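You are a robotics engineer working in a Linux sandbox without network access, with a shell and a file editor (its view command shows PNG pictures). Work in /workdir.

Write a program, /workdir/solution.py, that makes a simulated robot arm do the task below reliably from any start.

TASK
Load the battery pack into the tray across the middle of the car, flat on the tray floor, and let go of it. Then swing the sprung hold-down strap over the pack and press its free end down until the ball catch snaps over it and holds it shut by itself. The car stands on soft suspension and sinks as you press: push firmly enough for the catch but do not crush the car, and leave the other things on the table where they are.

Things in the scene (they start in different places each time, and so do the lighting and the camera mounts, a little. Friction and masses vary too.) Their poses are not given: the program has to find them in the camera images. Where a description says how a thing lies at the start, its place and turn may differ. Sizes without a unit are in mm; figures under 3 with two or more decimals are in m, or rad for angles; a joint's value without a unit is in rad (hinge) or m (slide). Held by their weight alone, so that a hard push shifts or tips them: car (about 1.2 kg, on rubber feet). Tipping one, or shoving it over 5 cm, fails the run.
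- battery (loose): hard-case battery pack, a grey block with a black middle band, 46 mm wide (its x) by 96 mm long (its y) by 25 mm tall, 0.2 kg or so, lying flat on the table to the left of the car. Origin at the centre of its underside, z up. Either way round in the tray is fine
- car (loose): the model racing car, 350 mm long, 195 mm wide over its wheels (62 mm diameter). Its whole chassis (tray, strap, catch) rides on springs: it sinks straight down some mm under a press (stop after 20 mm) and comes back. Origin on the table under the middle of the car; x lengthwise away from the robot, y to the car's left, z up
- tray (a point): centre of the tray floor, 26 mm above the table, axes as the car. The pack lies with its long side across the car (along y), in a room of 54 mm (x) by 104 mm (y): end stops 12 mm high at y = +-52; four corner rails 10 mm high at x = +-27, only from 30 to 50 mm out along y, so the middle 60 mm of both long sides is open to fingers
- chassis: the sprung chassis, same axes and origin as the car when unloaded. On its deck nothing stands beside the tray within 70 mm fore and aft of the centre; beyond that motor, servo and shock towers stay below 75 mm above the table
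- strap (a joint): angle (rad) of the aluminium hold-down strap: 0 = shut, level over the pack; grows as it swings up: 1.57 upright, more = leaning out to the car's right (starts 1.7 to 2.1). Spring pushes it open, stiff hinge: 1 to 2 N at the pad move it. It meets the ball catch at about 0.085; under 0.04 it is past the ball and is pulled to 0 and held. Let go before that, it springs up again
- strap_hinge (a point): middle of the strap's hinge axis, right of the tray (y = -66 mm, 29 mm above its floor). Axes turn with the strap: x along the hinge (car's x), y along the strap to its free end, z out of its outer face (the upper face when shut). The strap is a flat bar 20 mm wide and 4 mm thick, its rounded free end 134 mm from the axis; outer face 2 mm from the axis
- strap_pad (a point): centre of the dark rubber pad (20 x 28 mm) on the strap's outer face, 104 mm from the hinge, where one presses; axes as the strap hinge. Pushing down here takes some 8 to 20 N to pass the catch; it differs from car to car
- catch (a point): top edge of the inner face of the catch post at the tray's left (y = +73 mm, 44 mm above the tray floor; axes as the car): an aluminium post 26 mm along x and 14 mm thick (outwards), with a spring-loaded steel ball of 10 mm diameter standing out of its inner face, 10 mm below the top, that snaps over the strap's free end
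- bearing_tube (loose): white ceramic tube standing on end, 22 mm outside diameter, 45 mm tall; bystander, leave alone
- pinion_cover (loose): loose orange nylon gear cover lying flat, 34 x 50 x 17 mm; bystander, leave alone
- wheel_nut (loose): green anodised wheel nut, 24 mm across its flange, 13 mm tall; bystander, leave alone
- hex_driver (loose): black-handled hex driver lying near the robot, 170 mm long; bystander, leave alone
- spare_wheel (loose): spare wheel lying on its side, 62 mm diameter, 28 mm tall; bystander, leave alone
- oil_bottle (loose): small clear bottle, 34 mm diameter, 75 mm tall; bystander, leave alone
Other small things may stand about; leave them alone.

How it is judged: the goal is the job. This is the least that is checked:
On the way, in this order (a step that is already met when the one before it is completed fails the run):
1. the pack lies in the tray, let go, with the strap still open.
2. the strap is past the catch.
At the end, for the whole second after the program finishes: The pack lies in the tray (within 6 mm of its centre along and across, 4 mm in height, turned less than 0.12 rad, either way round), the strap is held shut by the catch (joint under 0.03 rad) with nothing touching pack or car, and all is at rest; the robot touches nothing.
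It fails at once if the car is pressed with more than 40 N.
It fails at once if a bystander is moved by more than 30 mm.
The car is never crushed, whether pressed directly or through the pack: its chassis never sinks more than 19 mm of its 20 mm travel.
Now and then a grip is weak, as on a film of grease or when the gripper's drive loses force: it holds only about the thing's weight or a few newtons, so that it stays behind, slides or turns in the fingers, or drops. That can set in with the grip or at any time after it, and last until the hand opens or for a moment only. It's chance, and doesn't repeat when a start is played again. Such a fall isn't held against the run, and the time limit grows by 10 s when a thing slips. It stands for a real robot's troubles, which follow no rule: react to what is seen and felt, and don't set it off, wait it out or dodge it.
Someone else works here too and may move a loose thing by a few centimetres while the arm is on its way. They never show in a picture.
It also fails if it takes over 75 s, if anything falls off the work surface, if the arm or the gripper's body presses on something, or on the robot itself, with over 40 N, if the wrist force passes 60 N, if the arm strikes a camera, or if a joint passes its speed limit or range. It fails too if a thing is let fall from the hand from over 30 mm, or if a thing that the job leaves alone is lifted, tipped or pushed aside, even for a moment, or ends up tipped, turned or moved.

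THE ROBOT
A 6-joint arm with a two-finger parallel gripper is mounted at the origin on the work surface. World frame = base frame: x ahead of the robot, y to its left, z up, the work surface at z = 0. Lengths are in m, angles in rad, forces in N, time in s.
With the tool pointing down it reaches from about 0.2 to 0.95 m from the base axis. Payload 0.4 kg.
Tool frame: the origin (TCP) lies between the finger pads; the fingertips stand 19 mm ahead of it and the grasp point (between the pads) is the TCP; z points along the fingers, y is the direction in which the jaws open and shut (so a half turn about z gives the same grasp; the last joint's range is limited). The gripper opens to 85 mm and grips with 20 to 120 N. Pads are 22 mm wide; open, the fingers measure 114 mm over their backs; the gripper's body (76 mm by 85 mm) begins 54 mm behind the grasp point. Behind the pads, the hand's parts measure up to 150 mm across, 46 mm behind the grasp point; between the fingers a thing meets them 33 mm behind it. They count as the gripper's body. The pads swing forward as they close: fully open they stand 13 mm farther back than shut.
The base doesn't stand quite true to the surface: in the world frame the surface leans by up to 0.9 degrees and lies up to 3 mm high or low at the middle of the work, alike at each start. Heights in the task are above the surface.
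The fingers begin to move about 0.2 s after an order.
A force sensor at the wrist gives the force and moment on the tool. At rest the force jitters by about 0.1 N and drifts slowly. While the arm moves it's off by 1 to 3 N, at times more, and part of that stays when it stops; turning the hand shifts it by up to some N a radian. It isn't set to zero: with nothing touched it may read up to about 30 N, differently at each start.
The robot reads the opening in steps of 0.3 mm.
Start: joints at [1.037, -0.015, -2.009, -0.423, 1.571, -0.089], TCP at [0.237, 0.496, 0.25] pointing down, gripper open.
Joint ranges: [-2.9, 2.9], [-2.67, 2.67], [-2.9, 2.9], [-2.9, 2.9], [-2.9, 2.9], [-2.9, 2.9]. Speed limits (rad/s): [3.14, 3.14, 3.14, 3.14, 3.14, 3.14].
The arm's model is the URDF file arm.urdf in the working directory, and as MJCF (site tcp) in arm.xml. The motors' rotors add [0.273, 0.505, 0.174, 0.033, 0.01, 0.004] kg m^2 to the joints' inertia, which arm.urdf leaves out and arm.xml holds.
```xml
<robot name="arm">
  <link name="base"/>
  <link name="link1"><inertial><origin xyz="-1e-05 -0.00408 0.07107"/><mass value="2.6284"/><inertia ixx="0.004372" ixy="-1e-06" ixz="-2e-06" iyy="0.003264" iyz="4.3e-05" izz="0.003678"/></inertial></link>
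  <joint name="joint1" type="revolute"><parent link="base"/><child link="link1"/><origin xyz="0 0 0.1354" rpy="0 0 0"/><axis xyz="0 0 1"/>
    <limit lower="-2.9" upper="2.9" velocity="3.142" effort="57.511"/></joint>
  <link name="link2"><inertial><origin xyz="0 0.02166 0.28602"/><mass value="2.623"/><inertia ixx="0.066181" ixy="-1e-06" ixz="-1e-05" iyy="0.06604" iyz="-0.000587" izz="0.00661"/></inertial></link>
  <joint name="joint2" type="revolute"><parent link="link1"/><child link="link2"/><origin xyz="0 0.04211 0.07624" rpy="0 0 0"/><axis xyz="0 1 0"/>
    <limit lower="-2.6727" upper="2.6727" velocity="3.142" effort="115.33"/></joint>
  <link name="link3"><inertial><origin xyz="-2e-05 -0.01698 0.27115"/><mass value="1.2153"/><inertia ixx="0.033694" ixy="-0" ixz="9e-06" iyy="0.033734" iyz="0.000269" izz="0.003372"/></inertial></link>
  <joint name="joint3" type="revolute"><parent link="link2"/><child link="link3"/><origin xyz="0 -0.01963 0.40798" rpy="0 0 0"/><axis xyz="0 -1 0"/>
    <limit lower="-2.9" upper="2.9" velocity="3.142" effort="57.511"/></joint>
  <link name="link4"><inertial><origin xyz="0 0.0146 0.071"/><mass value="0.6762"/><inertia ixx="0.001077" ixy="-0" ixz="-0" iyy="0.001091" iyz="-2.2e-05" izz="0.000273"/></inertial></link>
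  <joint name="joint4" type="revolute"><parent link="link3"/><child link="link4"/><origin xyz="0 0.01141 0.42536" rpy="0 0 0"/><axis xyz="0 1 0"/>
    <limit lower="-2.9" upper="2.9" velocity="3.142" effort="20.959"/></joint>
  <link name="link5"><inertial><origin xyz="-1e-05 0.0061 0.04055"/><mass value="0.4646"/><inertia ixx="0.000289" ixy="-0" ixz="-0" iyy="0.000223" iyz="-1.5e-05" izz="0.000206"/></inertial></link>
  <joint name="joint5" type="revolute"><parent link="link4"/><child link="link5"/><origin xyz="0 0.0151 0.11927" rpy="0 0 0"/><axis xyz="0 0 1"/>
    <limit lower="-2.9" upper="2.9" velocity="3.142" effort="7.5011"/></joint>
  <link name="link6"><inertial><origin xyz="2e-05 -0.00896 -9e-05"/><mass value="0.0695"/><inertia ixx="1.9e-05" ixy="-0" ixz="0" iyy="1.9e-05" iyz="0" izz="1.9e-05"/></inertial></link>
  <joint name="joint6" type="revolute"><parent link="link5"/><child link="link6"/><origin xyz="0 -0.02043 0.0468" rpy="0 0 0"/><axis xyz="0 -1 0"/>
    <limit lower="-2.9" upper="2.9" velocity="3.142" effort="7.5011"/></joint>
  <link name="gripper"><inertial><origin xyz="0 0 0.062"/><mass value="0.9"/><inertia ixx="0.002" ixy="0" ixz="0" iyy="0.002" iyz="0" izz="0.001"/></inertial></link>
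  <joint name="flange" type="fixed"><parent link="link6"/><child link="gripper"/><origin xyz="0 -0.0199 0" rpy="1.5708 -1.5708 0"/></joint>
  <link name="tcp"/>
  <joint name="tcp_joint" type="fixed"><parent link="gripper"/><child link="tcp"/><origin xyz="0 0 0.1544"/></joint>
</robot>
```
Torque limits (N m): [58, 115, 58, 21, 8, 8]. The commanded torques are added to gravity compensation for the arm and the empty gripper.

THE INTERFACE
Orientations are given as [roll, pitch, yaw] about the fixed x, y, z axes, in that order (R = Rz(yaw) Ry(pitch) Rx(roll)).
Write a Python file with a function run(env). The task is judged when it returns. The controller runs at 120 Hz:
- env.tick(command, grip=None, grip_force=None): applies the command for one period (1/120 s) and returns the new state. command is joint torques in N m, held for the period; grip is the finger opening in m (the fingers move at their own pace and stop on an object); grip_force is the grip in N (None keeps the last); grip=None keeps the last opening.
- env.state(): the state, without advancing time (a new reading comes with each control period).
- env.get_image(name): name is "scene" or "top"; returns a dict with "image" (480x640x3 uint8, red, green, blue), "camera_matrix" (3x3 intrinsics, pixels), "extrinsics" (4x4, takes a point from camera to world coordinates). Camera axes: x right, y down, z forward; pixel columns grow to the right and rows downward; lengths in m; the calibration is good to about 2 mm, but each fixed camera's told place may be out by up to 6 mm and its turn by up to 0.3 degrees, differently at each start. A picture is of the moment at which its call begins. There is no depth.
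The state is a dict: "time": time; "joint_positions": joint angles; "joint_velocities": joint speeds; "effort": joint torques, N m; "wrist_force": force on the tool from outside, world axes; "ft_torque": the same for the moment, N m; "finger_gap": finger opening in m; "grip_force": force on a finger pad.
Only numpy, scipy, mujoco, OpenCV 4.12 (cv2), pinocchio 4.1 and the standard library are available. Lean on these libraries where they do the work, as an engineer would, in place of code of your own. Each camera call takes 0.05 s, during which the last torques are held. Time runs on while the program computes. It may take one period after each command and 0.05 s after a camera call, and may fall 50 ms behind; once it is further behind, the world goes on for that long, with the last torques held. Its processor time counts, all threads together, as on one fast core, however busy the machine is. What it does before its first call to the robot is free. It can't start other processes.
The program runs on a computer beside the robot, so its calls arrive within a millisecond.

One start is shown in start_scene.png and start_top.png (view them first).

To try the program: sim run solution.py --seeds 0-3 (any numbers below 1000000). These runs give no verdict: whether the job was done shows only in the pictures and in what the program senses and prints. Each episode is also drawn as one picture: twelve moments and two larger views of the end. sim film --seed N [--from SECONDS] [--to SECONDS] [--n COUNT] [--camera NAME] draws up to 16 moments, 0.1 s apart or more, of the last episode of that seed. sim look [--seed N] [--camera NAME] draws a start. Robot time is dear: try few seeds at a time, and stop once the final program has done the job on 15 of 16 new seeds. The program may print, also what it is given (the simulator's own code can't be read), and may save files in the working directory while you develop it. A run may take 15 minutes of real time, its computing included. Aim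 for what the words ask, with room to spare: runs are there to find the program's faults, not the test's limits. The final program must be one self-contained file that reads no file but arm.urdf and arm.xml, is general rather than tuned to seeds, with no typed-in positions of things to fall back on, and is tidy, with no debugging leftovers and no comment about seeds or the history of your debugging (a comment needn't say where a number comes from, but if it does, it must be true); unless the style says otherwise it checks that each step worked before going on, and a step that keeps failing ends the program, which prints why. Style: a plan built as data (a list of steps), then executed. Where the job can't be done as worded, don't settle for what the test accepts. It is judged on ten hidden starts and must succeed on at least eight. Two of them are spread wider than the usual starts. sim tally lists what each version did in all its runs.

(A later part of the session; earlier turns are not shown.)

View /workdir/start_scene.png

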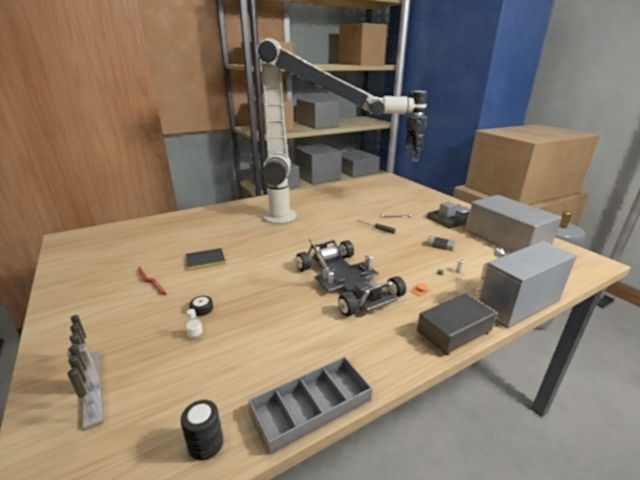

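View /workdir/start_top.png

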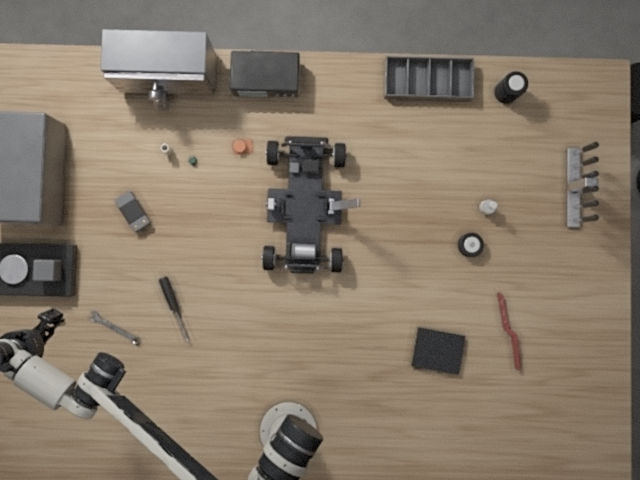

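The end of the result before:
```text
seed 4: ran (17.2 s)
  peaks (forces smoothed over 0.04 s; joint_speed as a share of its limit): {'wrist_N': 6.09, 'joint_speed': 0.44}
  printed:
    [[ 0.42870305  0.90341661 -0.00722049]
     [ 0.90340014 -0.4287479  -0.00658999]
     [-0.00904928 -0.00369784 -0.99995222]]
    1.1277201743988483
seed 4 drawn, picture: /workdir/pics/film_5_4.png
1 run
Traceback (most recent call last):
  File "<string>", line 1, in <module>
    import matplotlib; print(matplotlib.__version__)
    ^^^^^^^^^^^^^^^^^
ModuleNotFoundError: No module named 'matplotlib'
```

```bash
cd /workdir; cat > dev/plot.py <<'E'
import cv2,numpy as np
def plot(t,panels,fn,W=1500,H=230):
    cols=[(0,0,220),(0,150,0),(220,0,0),(0,160,200),(180,0,180),(90,90,90)]
    out=[]
    for name,Y in panels:
        Y=np.asarray(Y).reshape(len(t),-1); im=np.full((H,W,3),255,np.uint8); lo,hi=Y.min(),Y.max()+1e-9
        X=60+(t-t[0])/(t[-1]-t[0])*(W-70)
        for v in np.linspace(lo,hi,5):
            y=int(H-15-(v-lo)/(hi-lo)*(H-30)); cv2.line(im,(60,y),(W,y),(225,)*3); cv2.putText(im,'%.3g'%v,(0,y+4),0,.4,(0,0,0))
        for v in np.linspace(t[0],t[-1],15):
            x=int(60+(v-t[0])/(t[-1]-t[0])*(W-70)); cv2.line(im,(x,0),(x,H),(225,)*3); cv2.putText(im,'%.1f'%v,(x-10,H-2),0,.4,(0,0,0))
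        for i in range(Y.shape[1]):
            cv2.polylines(im,[np.c_[X,H-15-(Y[:,i]-lo)/(hi-lo)*(H-30)].astype(np.int32)],False,cols[i%6])
        cv2.putText(im,name,(70,14),0,.5,(0,0,0)); out.append(im)
    cv2.imwrite(fn,np.vstack(out))
E
cat > dev/a1.py <<'E'
import pickle,glob,cv2,numpy as np,os
from plot import plot
shots,L=pickle.load(open(max(glob.glob('data/t1_*'),key=os.path.getmtime),'rb'))
plot(L[:,0],[('qerr mrad',1e3*(L[:,1:7]-L[:,7:13])),('v',L[:,13:19]),('tau',L[:,19:22]),('tau',L[:,22:25]),('F',L[:,25:28]),('perr',1e3*(L[:,31:34]-L[:,34:37])),('gap',L[:,37])],'pics/p.png',H=190)
cv2.imwrite('pics/a.png',np.vstack([np.hstack([shots[i][n]['image'][...,::-1] for i in I]) for I in((1,2,4),(5,6,7)) for n in('top','scene')]))
E
python3 dev/a1.py
```

View /workdir/pics/p.png

View /workdir/pics/a.png

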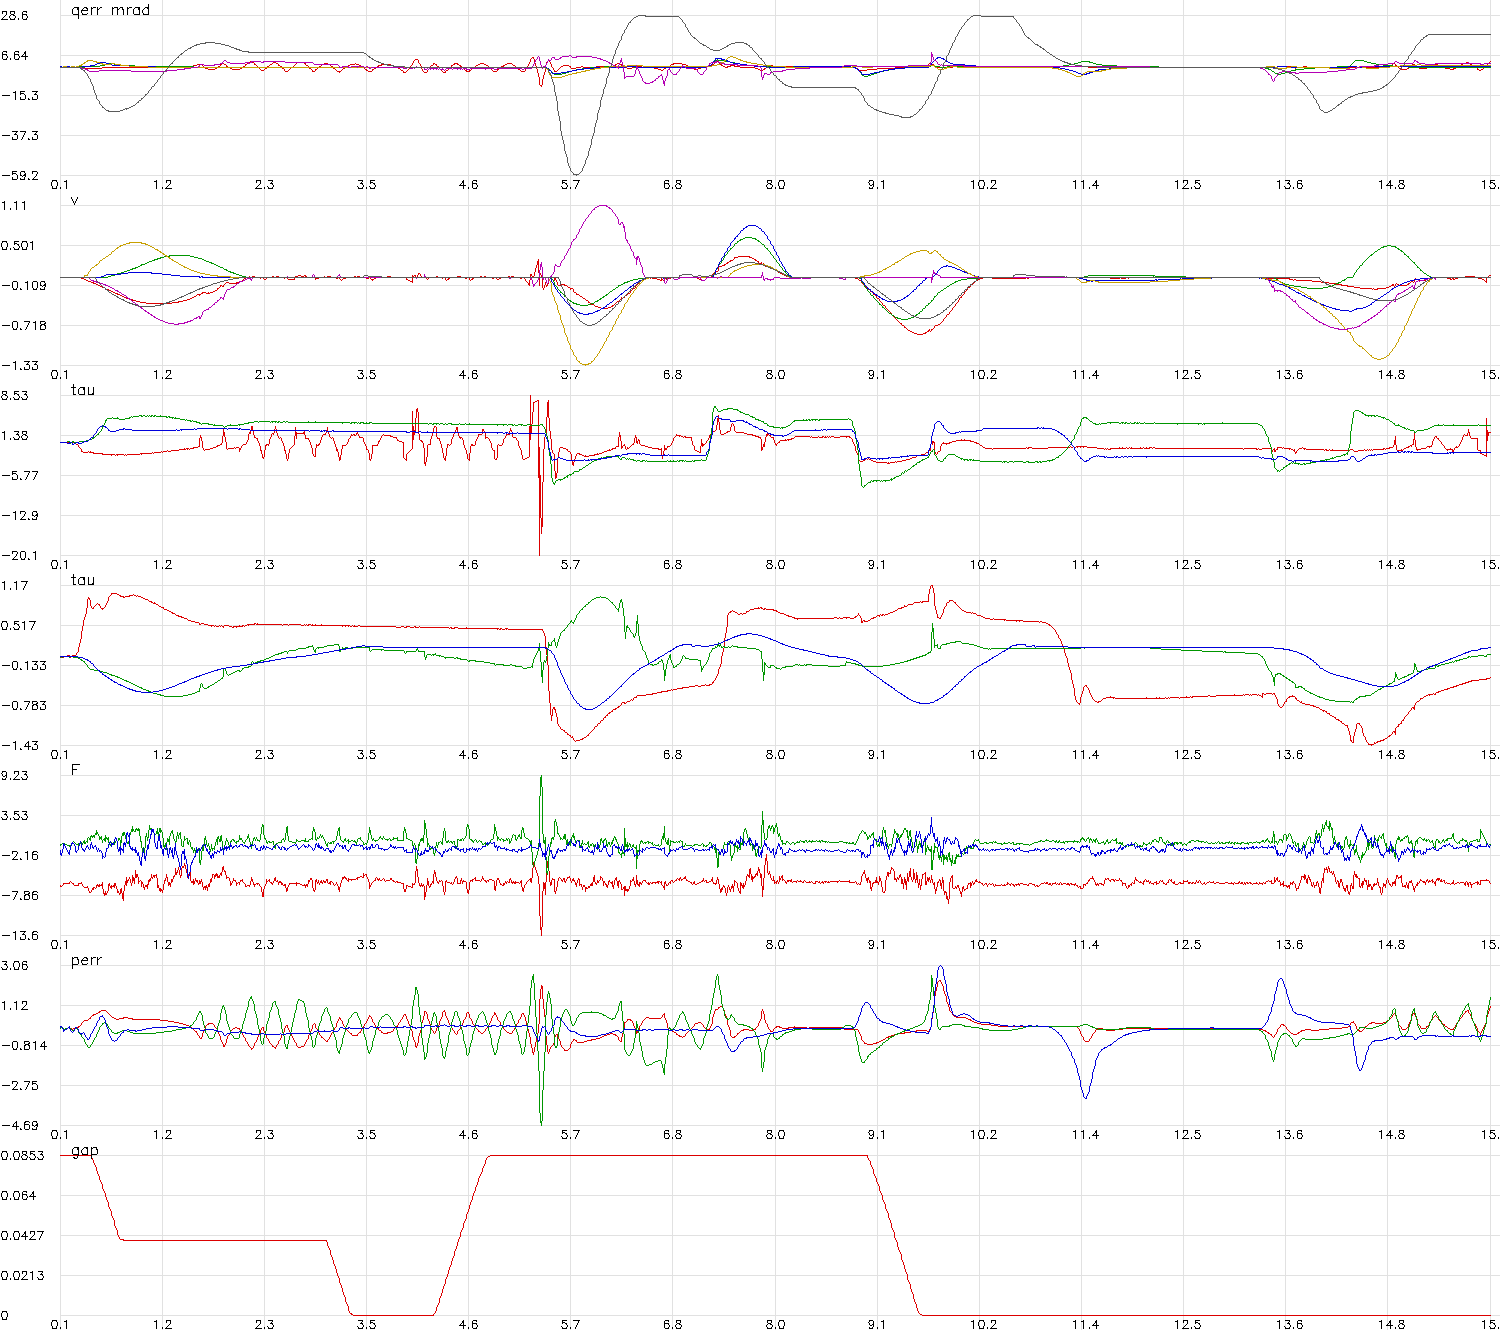

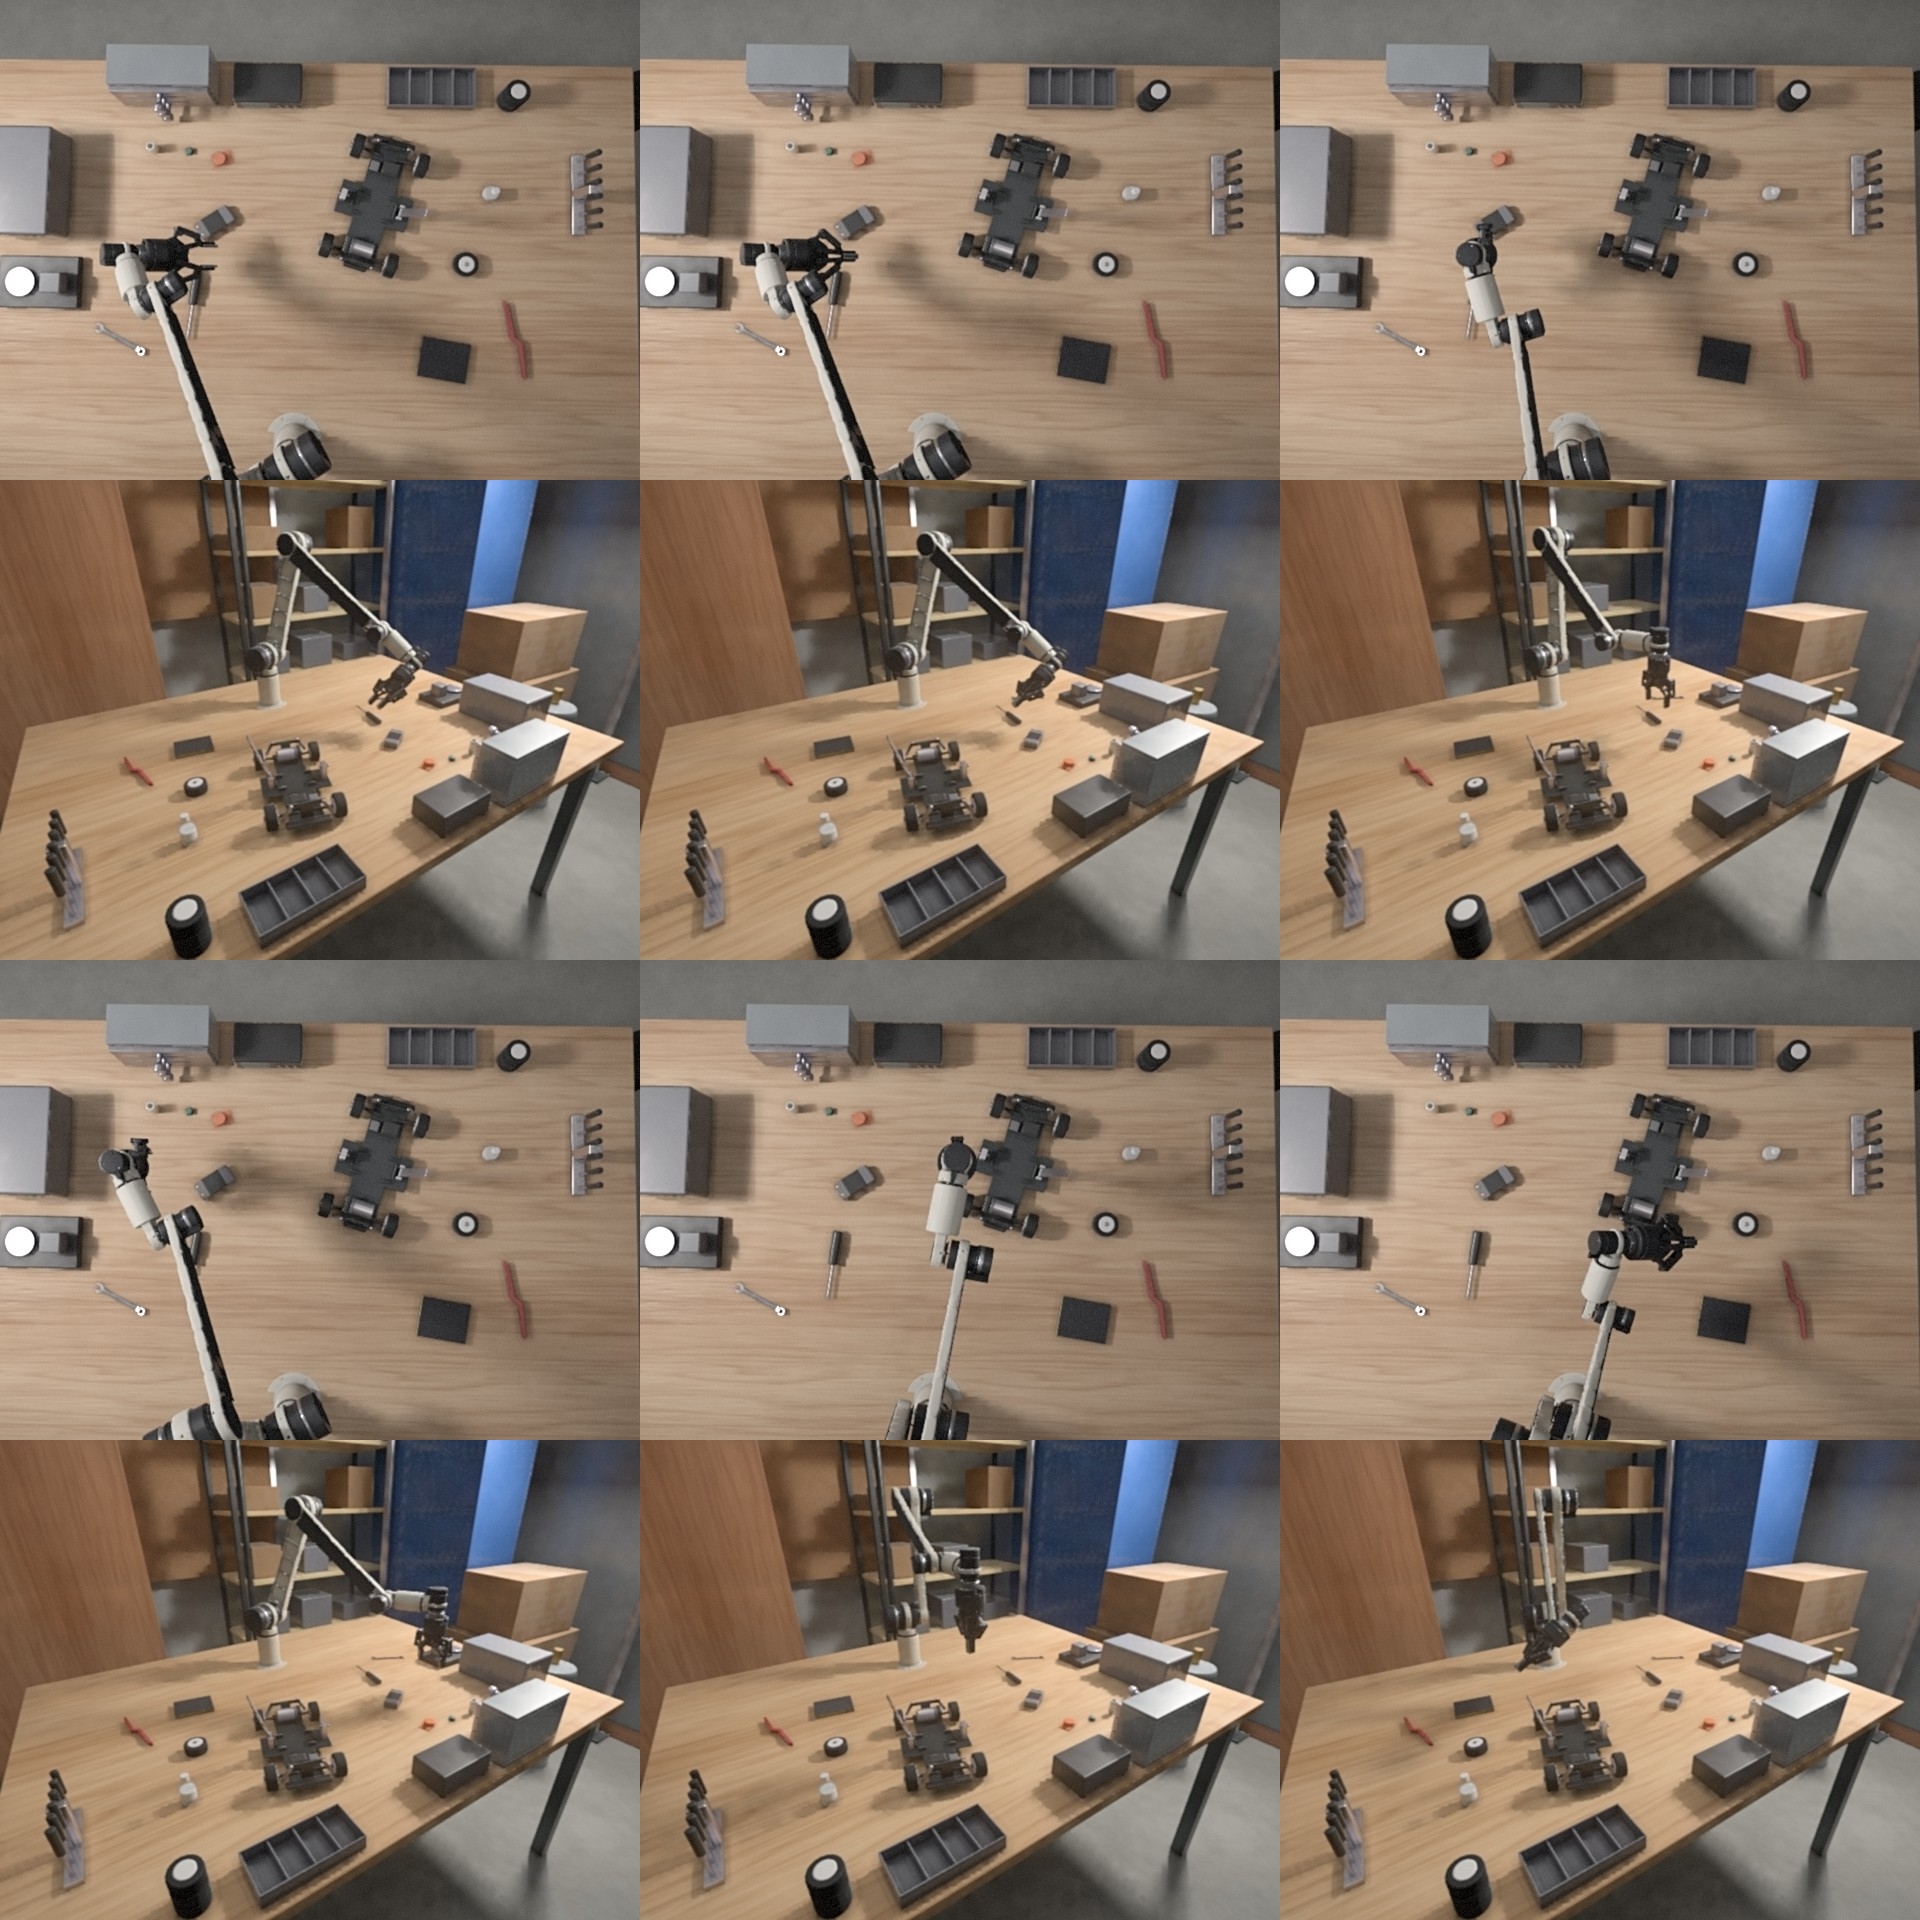

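```bash
cd /workdir; cat > dev/a2.py <<'E'
import pickle,glob,cv2,numpy as np,os
from plot import plot
shots,L=pickle.load(open(max(glob.glob('data/t1_*'),key=os.path.getmtime),'rb'))
for j in range(6):
    v=L[:,39+j]; m=abs(v)>.03
    A=np.c_[np.sign(v),v,np.ones(len(v)),np.gradient(v)*120][m]; print(j,np.linalg.lstsq(A,L[m,19+j],rcond=None)[0].round(3))
M=L[(L[:,0]>4.5)&(L[:,0]<7.3)]
plot(M[:,0],[('q1err mrad',1e3*(M[:,7]-M[:,1])),('v',M[:,13]-M[:,39]),('tau',M[:,19]),('q5',1e3*(M[:,11]-M[:,5])),('F',M[:,26])],'pics/p.png',H=190)
def proj(c,P):
    E=c['extrinsics'];p=(P-E[:3,3])@E[:3,:3]@c['camera_matrix'].T;return p[...,:2]/p[...,2:]
rows=[]
for n in('top','scene'):
    r=[]
    for i in(1,2,3,7):
        c=shots[i][n];p,R=shots[i]['tcp'];u=proj(c,p);o=proj(c,p-R[:,2]*.03)-32;Z=7
        im=cv2.warpAffine(c['image'][...,::-1].copy(),np.array([[Z,0,-Z*o[0]],[0,Z,-Z*o[1]]]),(64*Z,64*Z),flags=cv2.INTER_CUBIC)
        for P in(p,p+R[:,2]*.019+R[:,0]*.011,p+R[:,2]*.019-R[:,0]*.011): cv2.circle(im,tuple(((proj(c,P)-o)*Z).round().astype(int).tolist()),2,(0,0,255),-1)
        r.append(im)
    rows.append(np.hstack(r))
cv2.imwrite('pics/a.png',np.vstack(rows))
E
python3 dev/a2.py
```

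View /workdir/pics/p.png

View /workdir/pics/a.png

```text
0 [ 1.135  1.196 -0.005  1.061]
1 [ 3.402  2.479 -0.063  1.201]
2 [ 2.161  1.497 -0.091  0.445]
3 [0.618 0.553 0.013 0.031]
4 [0.161 0.632 0.001 0.01 ]
5 [ 0.104  0.808  0.022 -0.039]
```

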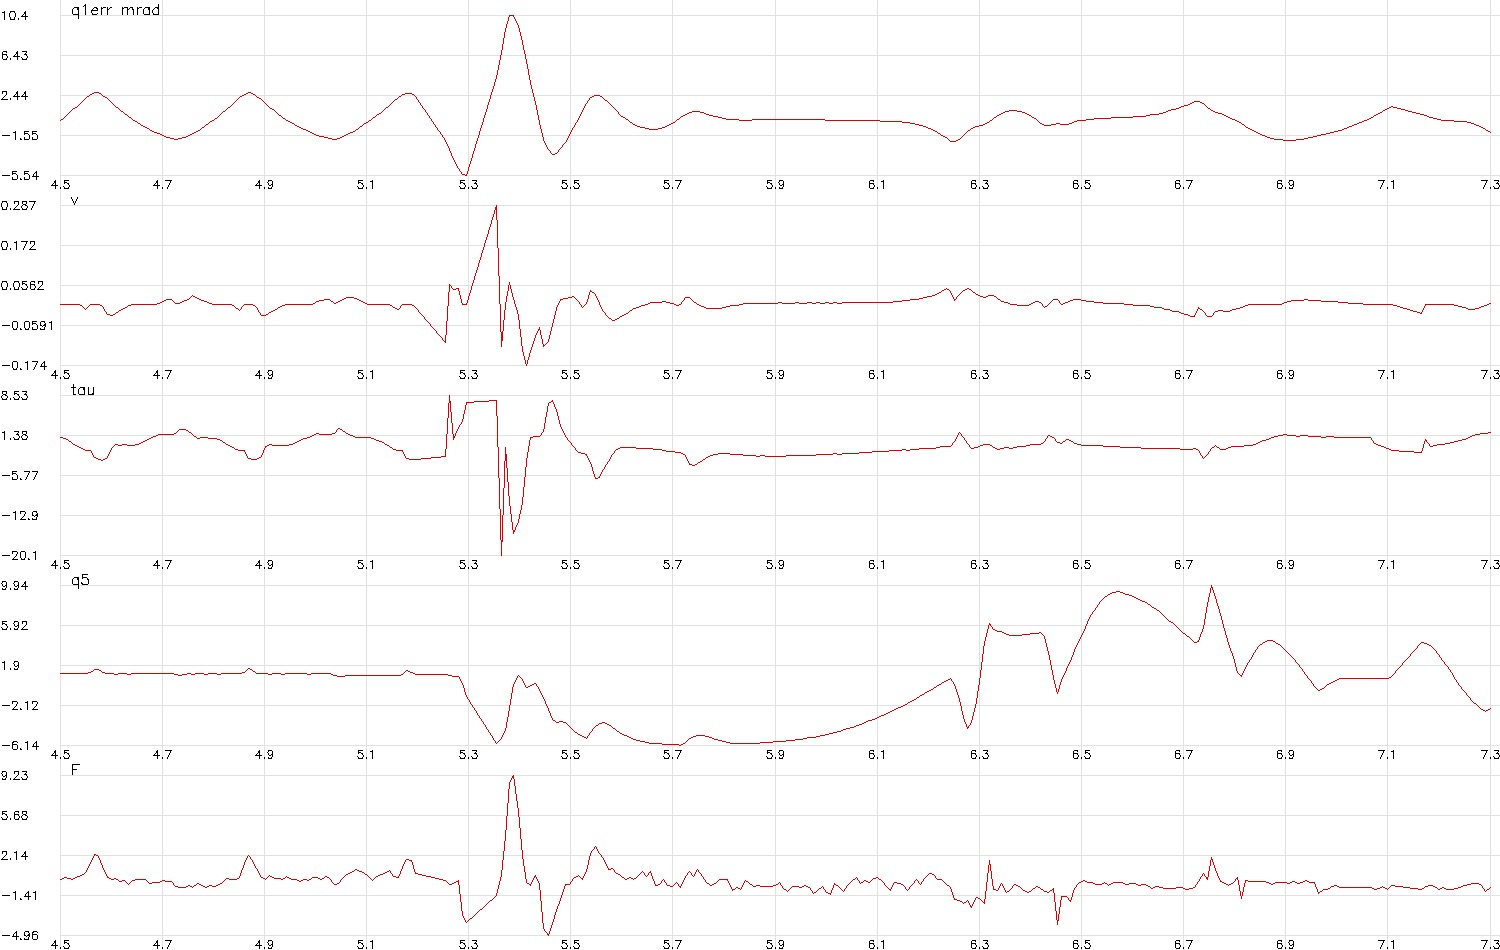

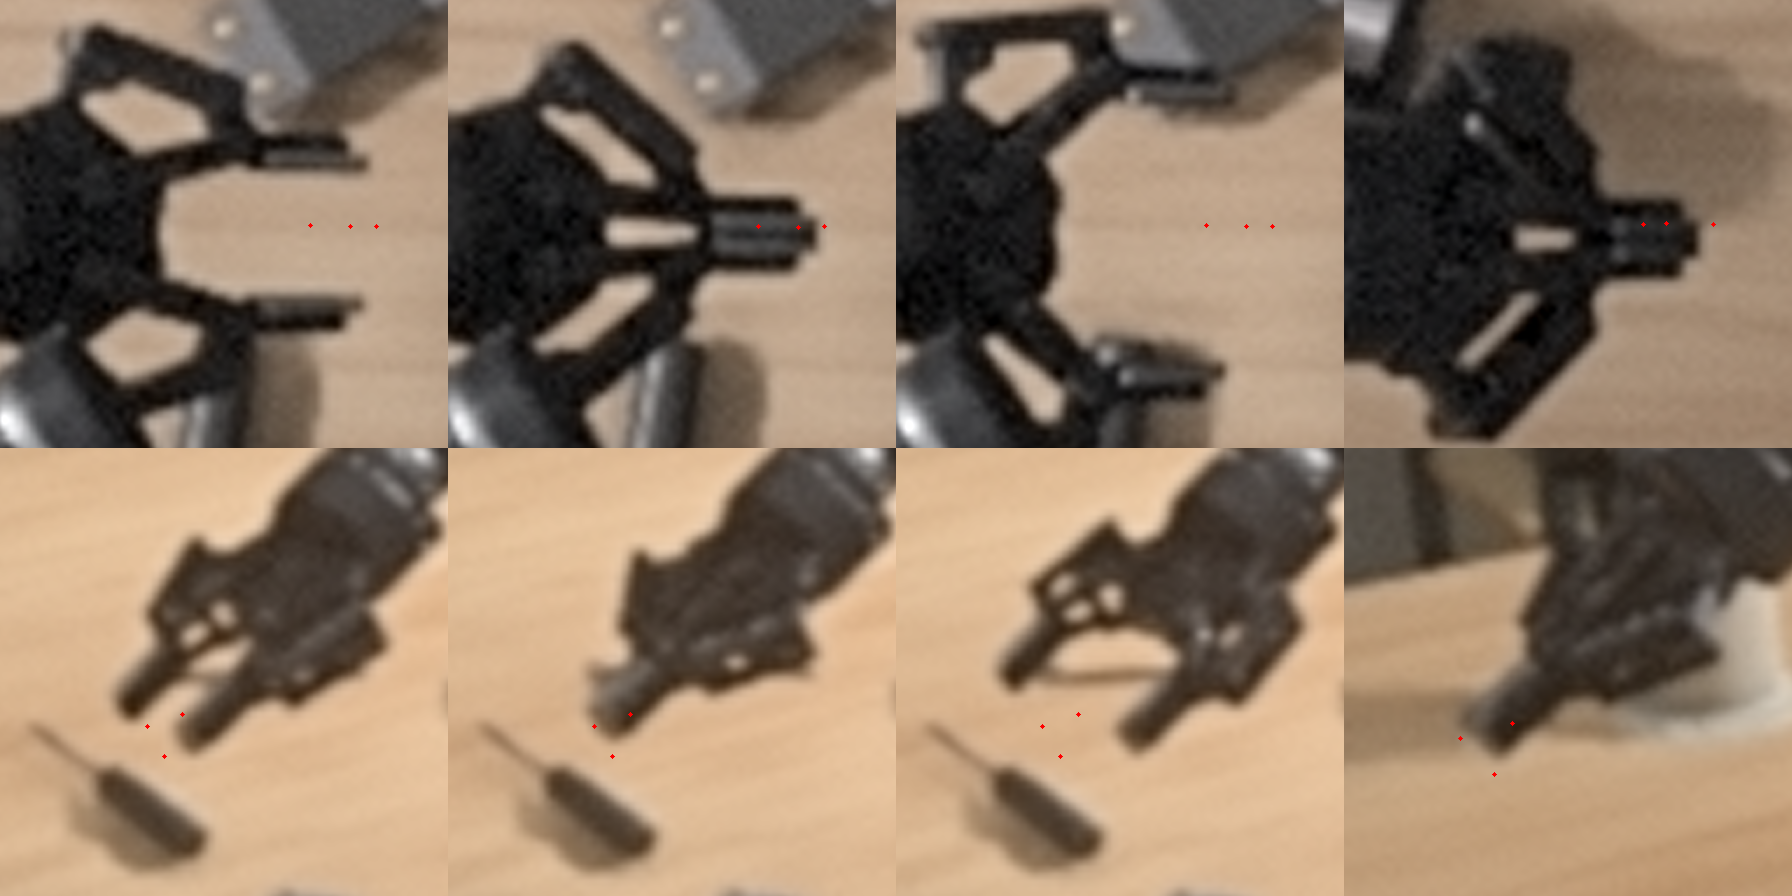

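```bash
cd /workdir; python3 - <<'E'
s=open('dev/core.py').read()
s=s.replace("[1200., 1500, 900, 160, 50, 8]","[900., 1500, 900, 160, 60, 30]").replace("[55., 70, 36, 5.5, 1.4, 0.22])","[36., 65, 28, 4.5, 0.9, 0.1])\n    FC=np.array([1.1,3.2,2.0,.58,.15,.1]); FV=np.array([1.2,2.5,1.5,.55,.6,.75])")
s=s.replace("self.log=[]","self.log=[]; self.qm=self.qd.copy()")
s=s.replace("e=self.qd-self.s['joint_positions']","e=self.qd-self.qm; s0=self.s")
s=s.replace("+self.I\n","+self.I+self.FC*np.tanh(v/.005)+self.FV*v\n")
s=s.replace("        self.log.append","""        dt=s['time']-s0['time']; self.qm+=dt*(s['joint_velocities']+s0['joint_velocities'])/2
        self.qm=s['joint_positions']+np.clip(self.qm-s['joint_positions'],-.01,.01)*np.exp(-dt/.25)
        self.log.append""")
open('dev/core.py','w').write(s)
E
cat dev/core.py > dev/t1.py; cat >> dev/t1.py <<'E'
import pickle
def run(env):
    a=Arm(env); shots=[]
    def shot():
        o={'q':a.s['joint_positions'],'tcp':a.fk(a.s['joint_positions']),'gap':a.s['finger_gap']}
        for n in('top','scene'): o[n]=env.get_image(n); a.hold(.05)
        shots.append(o)
    shot()
    k=int(abs(shots[0]['top']['extrinsics'][0,3])*1e7)
    y=np.pi/2
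    try:
        a.grip=0.0
        for p,t,T in (([.42,.25,.14],-1,1.8),([.58,.16,.14],-1,1),([.42,.14,.14],-1,1),([.42,.14,.14],0,1.2),([.42,.2,.2],1,1.4),([.58,.2,.24],1,1),([.58,.2,.24],0,1.2)):
            a.move(p,rot([t,0,0])@down(y),T); a.hold(.5); shot()
        a.move([.58,.2,.2],a.R,2)
    finally:
        pickle.dump((shots,np.array(a.log)),open(f'data/t1_{k}.pkl','wb'))
E
sim run dev/t1.py --seeds 5; sed -i 's/((1,2,4),(5,6,7))/((1,2,3),(4,5,6))/' dev/a1.py; python3 dev/a1.py
```

View /workdir/pics/p.png

```bash
cd /workdir; cat > dev/rect.py <<'E'
import pickle,glob,cv2,numpy as np
def proj(c,P):
    E=c['extrinsics'];p=(P-E[:3,3])@E[:3,:3]@c['camera_matrix'].T;return p[...,:2]/p[...,2:]
cs=[pickle.load(open(f,'rb'))['top'][0] for f in sorted(glob.glob('data/g_*'))]+[pickle.load(open(f,'rb'))[0][0]['top'] for f in sorted(glob.glob('data/t1_*'))]
def rect(c,pose,z,hx,hy,r):
    X,Y=np.meshgrid(np.arange(-hx,hx+r/2,r),np.arange(hy,-hy-r/2,-r));co,si=np.cos(pose[2]),np.sin(pose[2])
    u=proj(c,np.dstack([pose[0]+co*X-si*Y,pose[1]+si*X+co*Y,X*0+z])).astype(np.float32)
    return cv2.remap(c['image'],u,None,cv2.INTER_CUBIC),X,Y
acc=[];ref=None
for c in cs:
    im,X,Y=rect(c,(.58,-.08,0),.026,.26,.25,.002)
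    m=(im[...,0]<85).astype(np.uint8);n,l,st,_=cv2.connectedComponentsWithStats(m);m=l==1+st[1:,4].argmax()
    P=np.c_[X[m],Y[m]];w,v=np.linalg.eigh(np.cov(P.T));pose=np.r_[P.mean(0)+[.58,-.08],np.arctan(v[1,1]/v[0,1])]
    f=lambda p:np.clip(rect(c,p,.026,.2,.125,.002)[0][...,0].astype(float),60,120)
    from scipy.optimize import minimize
    if ref is None:
        def cost(d):
            a=f(pose+d);return ((a-a[::-1])**2).mean()+((a-a[:,::-1])[:,65:-65]**2).mean()
    else: cost=lambda d:((f(pose+d)-ref)**2).mean()
    pose=pose+minimize(cost,np.zeros(3),method='Nelder-Mead',options=dict(initial_simplex=np.r_[np.zeros((1,3)),np.diag([.005,.005,.03])],xatol=1e-5)).x
    if ref is None: ref=f(pose)
    print(pose); acc.append(rect(c,pose,.026,.2,.125,.00025)[0])
im=(255*(np.mean(acc,0)/255)**.7).astype(np.uint8)[...,::-1].copy()
for x in range(-200,201,20):
    cv2.putText(im,str(x),(800+4*x-10,12),0,.4,(255,0,0))
    for y in range(-120,121,20): cv2.circle(im,(800+4*x,500-4*y),1,(0,0,255),-1);cv2.putText(im,str(y),(0,504-4*y),0,.4,(255,0,0))
cv2.imwrite('pics/b.png',im)
E
python3 dev/rect.py
```

View /workdir/pics/b.png

```text
seed 5: ran (17.0 s)
  peaks (forces smoothed over 0.04 s; joint_speed as a share of its limit): {'wrist_N': 1.4, 'joint_speed': 0.5}
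seed 5 drawn, picture: /workdir/pics/film_6_5.png
1 run
```

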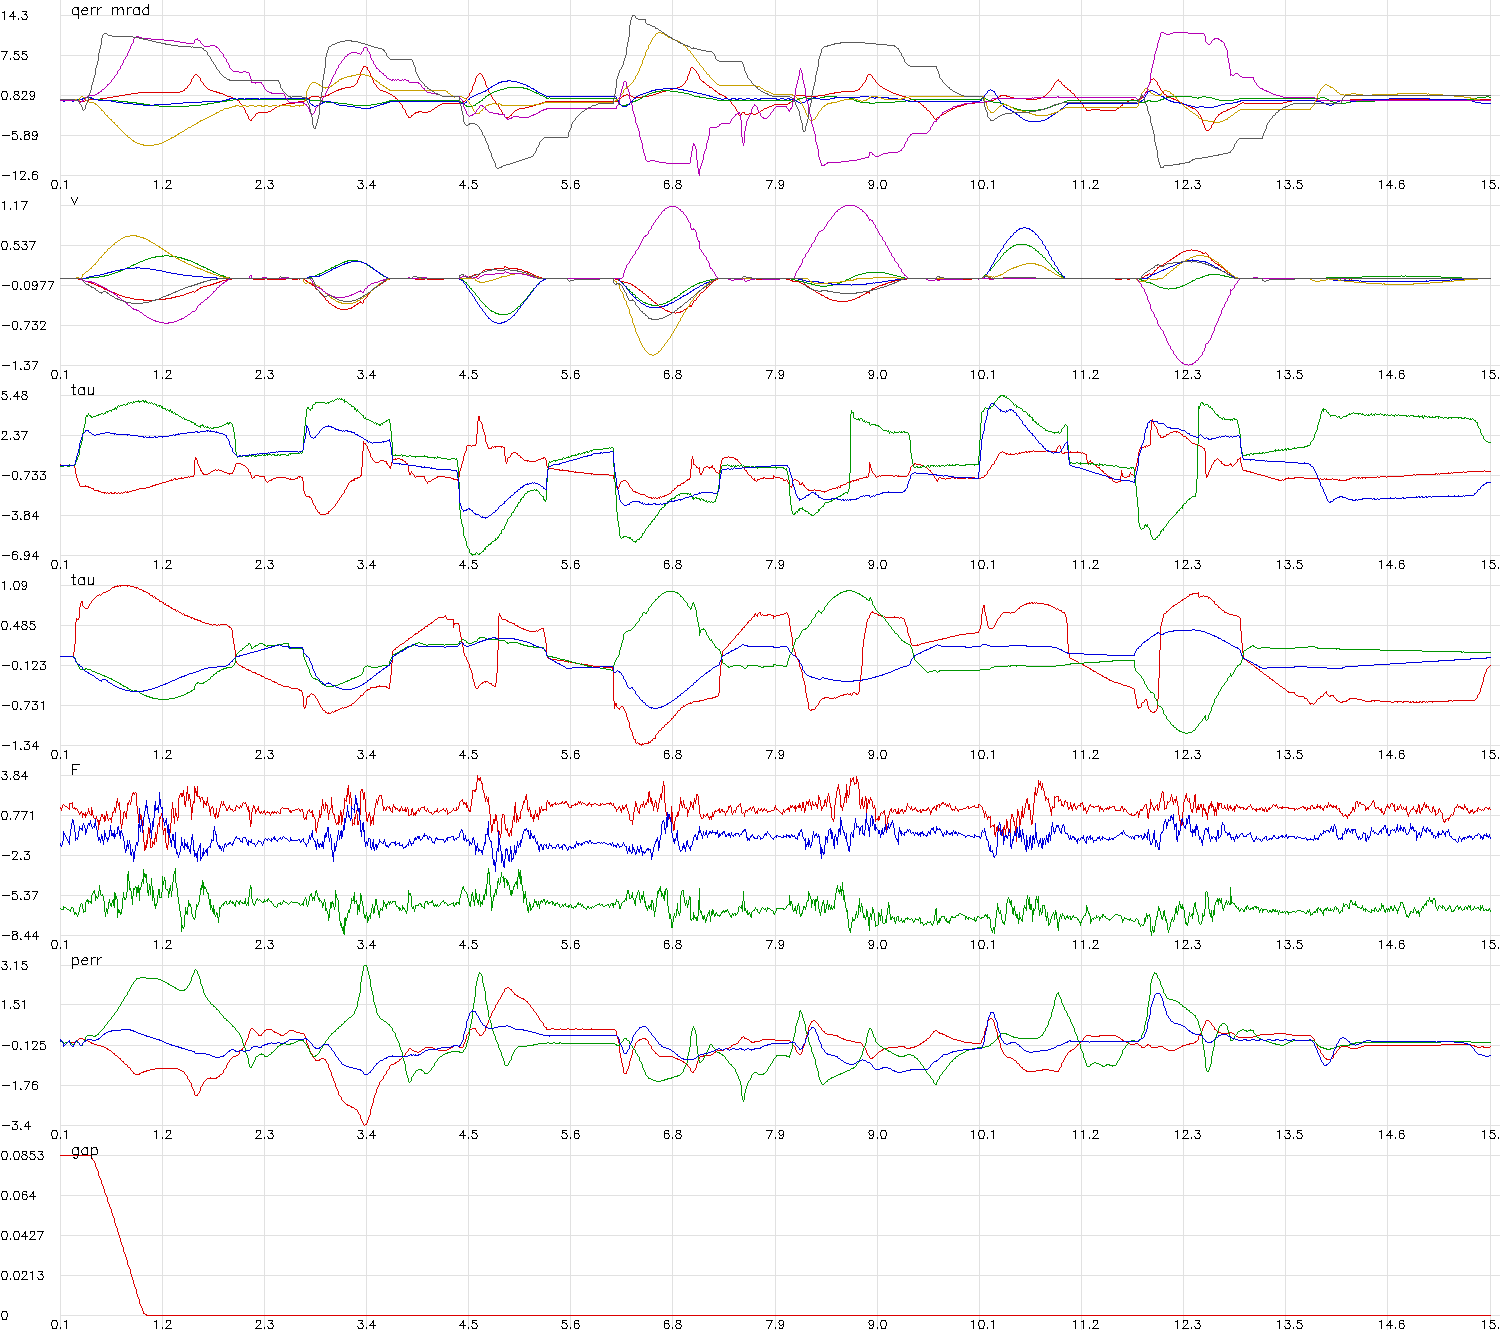

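```text
[ 0.63318341 -0.13332606  0.31757454]
[ 0.59686234 -0.05290094 -0.28350897]
[ 0.61470439 -0.17345619 -0.33983083]
[ 0.58706634 -0.1045128   0.05991522]
[ 0.57062609 -0.18719128 -0.29458555]
[ 0.53280024 -0.18904288 -0.15217604]
```

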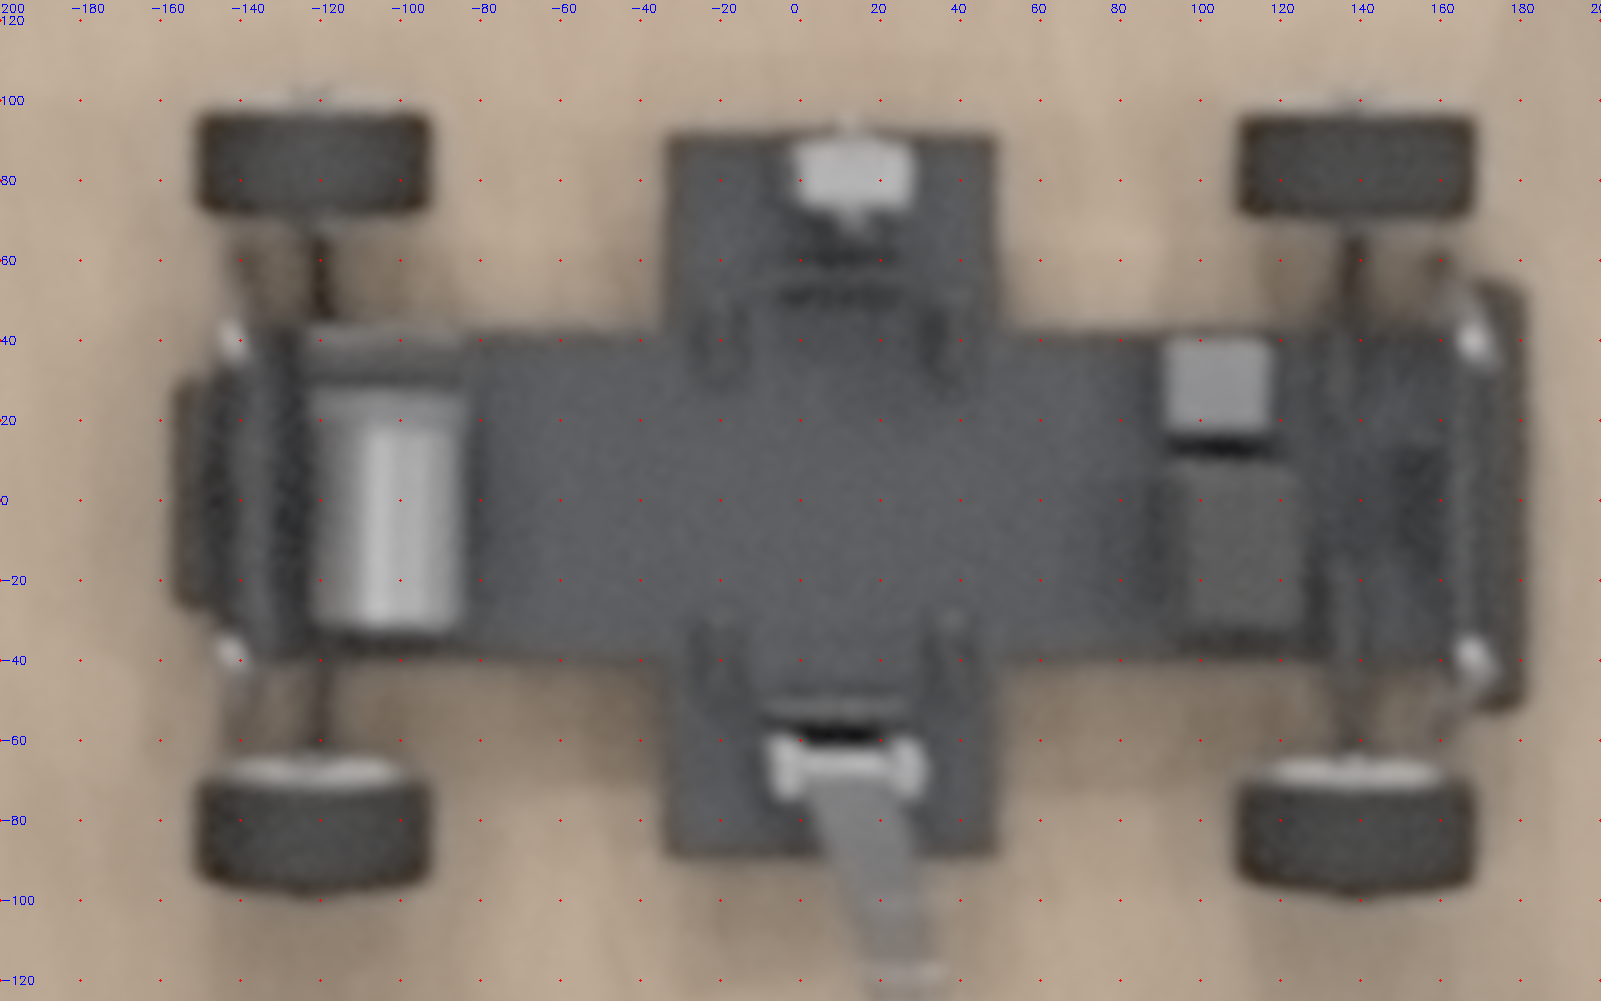

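```bash
cd /workdir; sim run dev/grab.py --seeds 6-15 | grep -c ran; cat > dev/pk.py <<'E'
import pickle,glob,cv2,numpy as np
ds=[{n:d[n][0] for n in('top','scene')} for d in (pickle.load(open(f,'rb')) for f in sorted(glob.glob('data/g_*')))]+[pickle.load(open(f,'rb'))[0][0] for f in sorted(glob.glob('data/t1_*'))]
T=[cv2.resize(d['top']['image'][90:300,70:470,::-1],None,fx=1.2,fy=1.2,interpolation=cv2.INTER_CUBIC) for d in ds]
cv2.imwrite('pics/a.png',np.vstack([np.hstack(T[i:i+4]) for i in range(0,16,4)]))
E
python3 dev/pk.py
```

View /workdir/pics/a.png

```text
10
```

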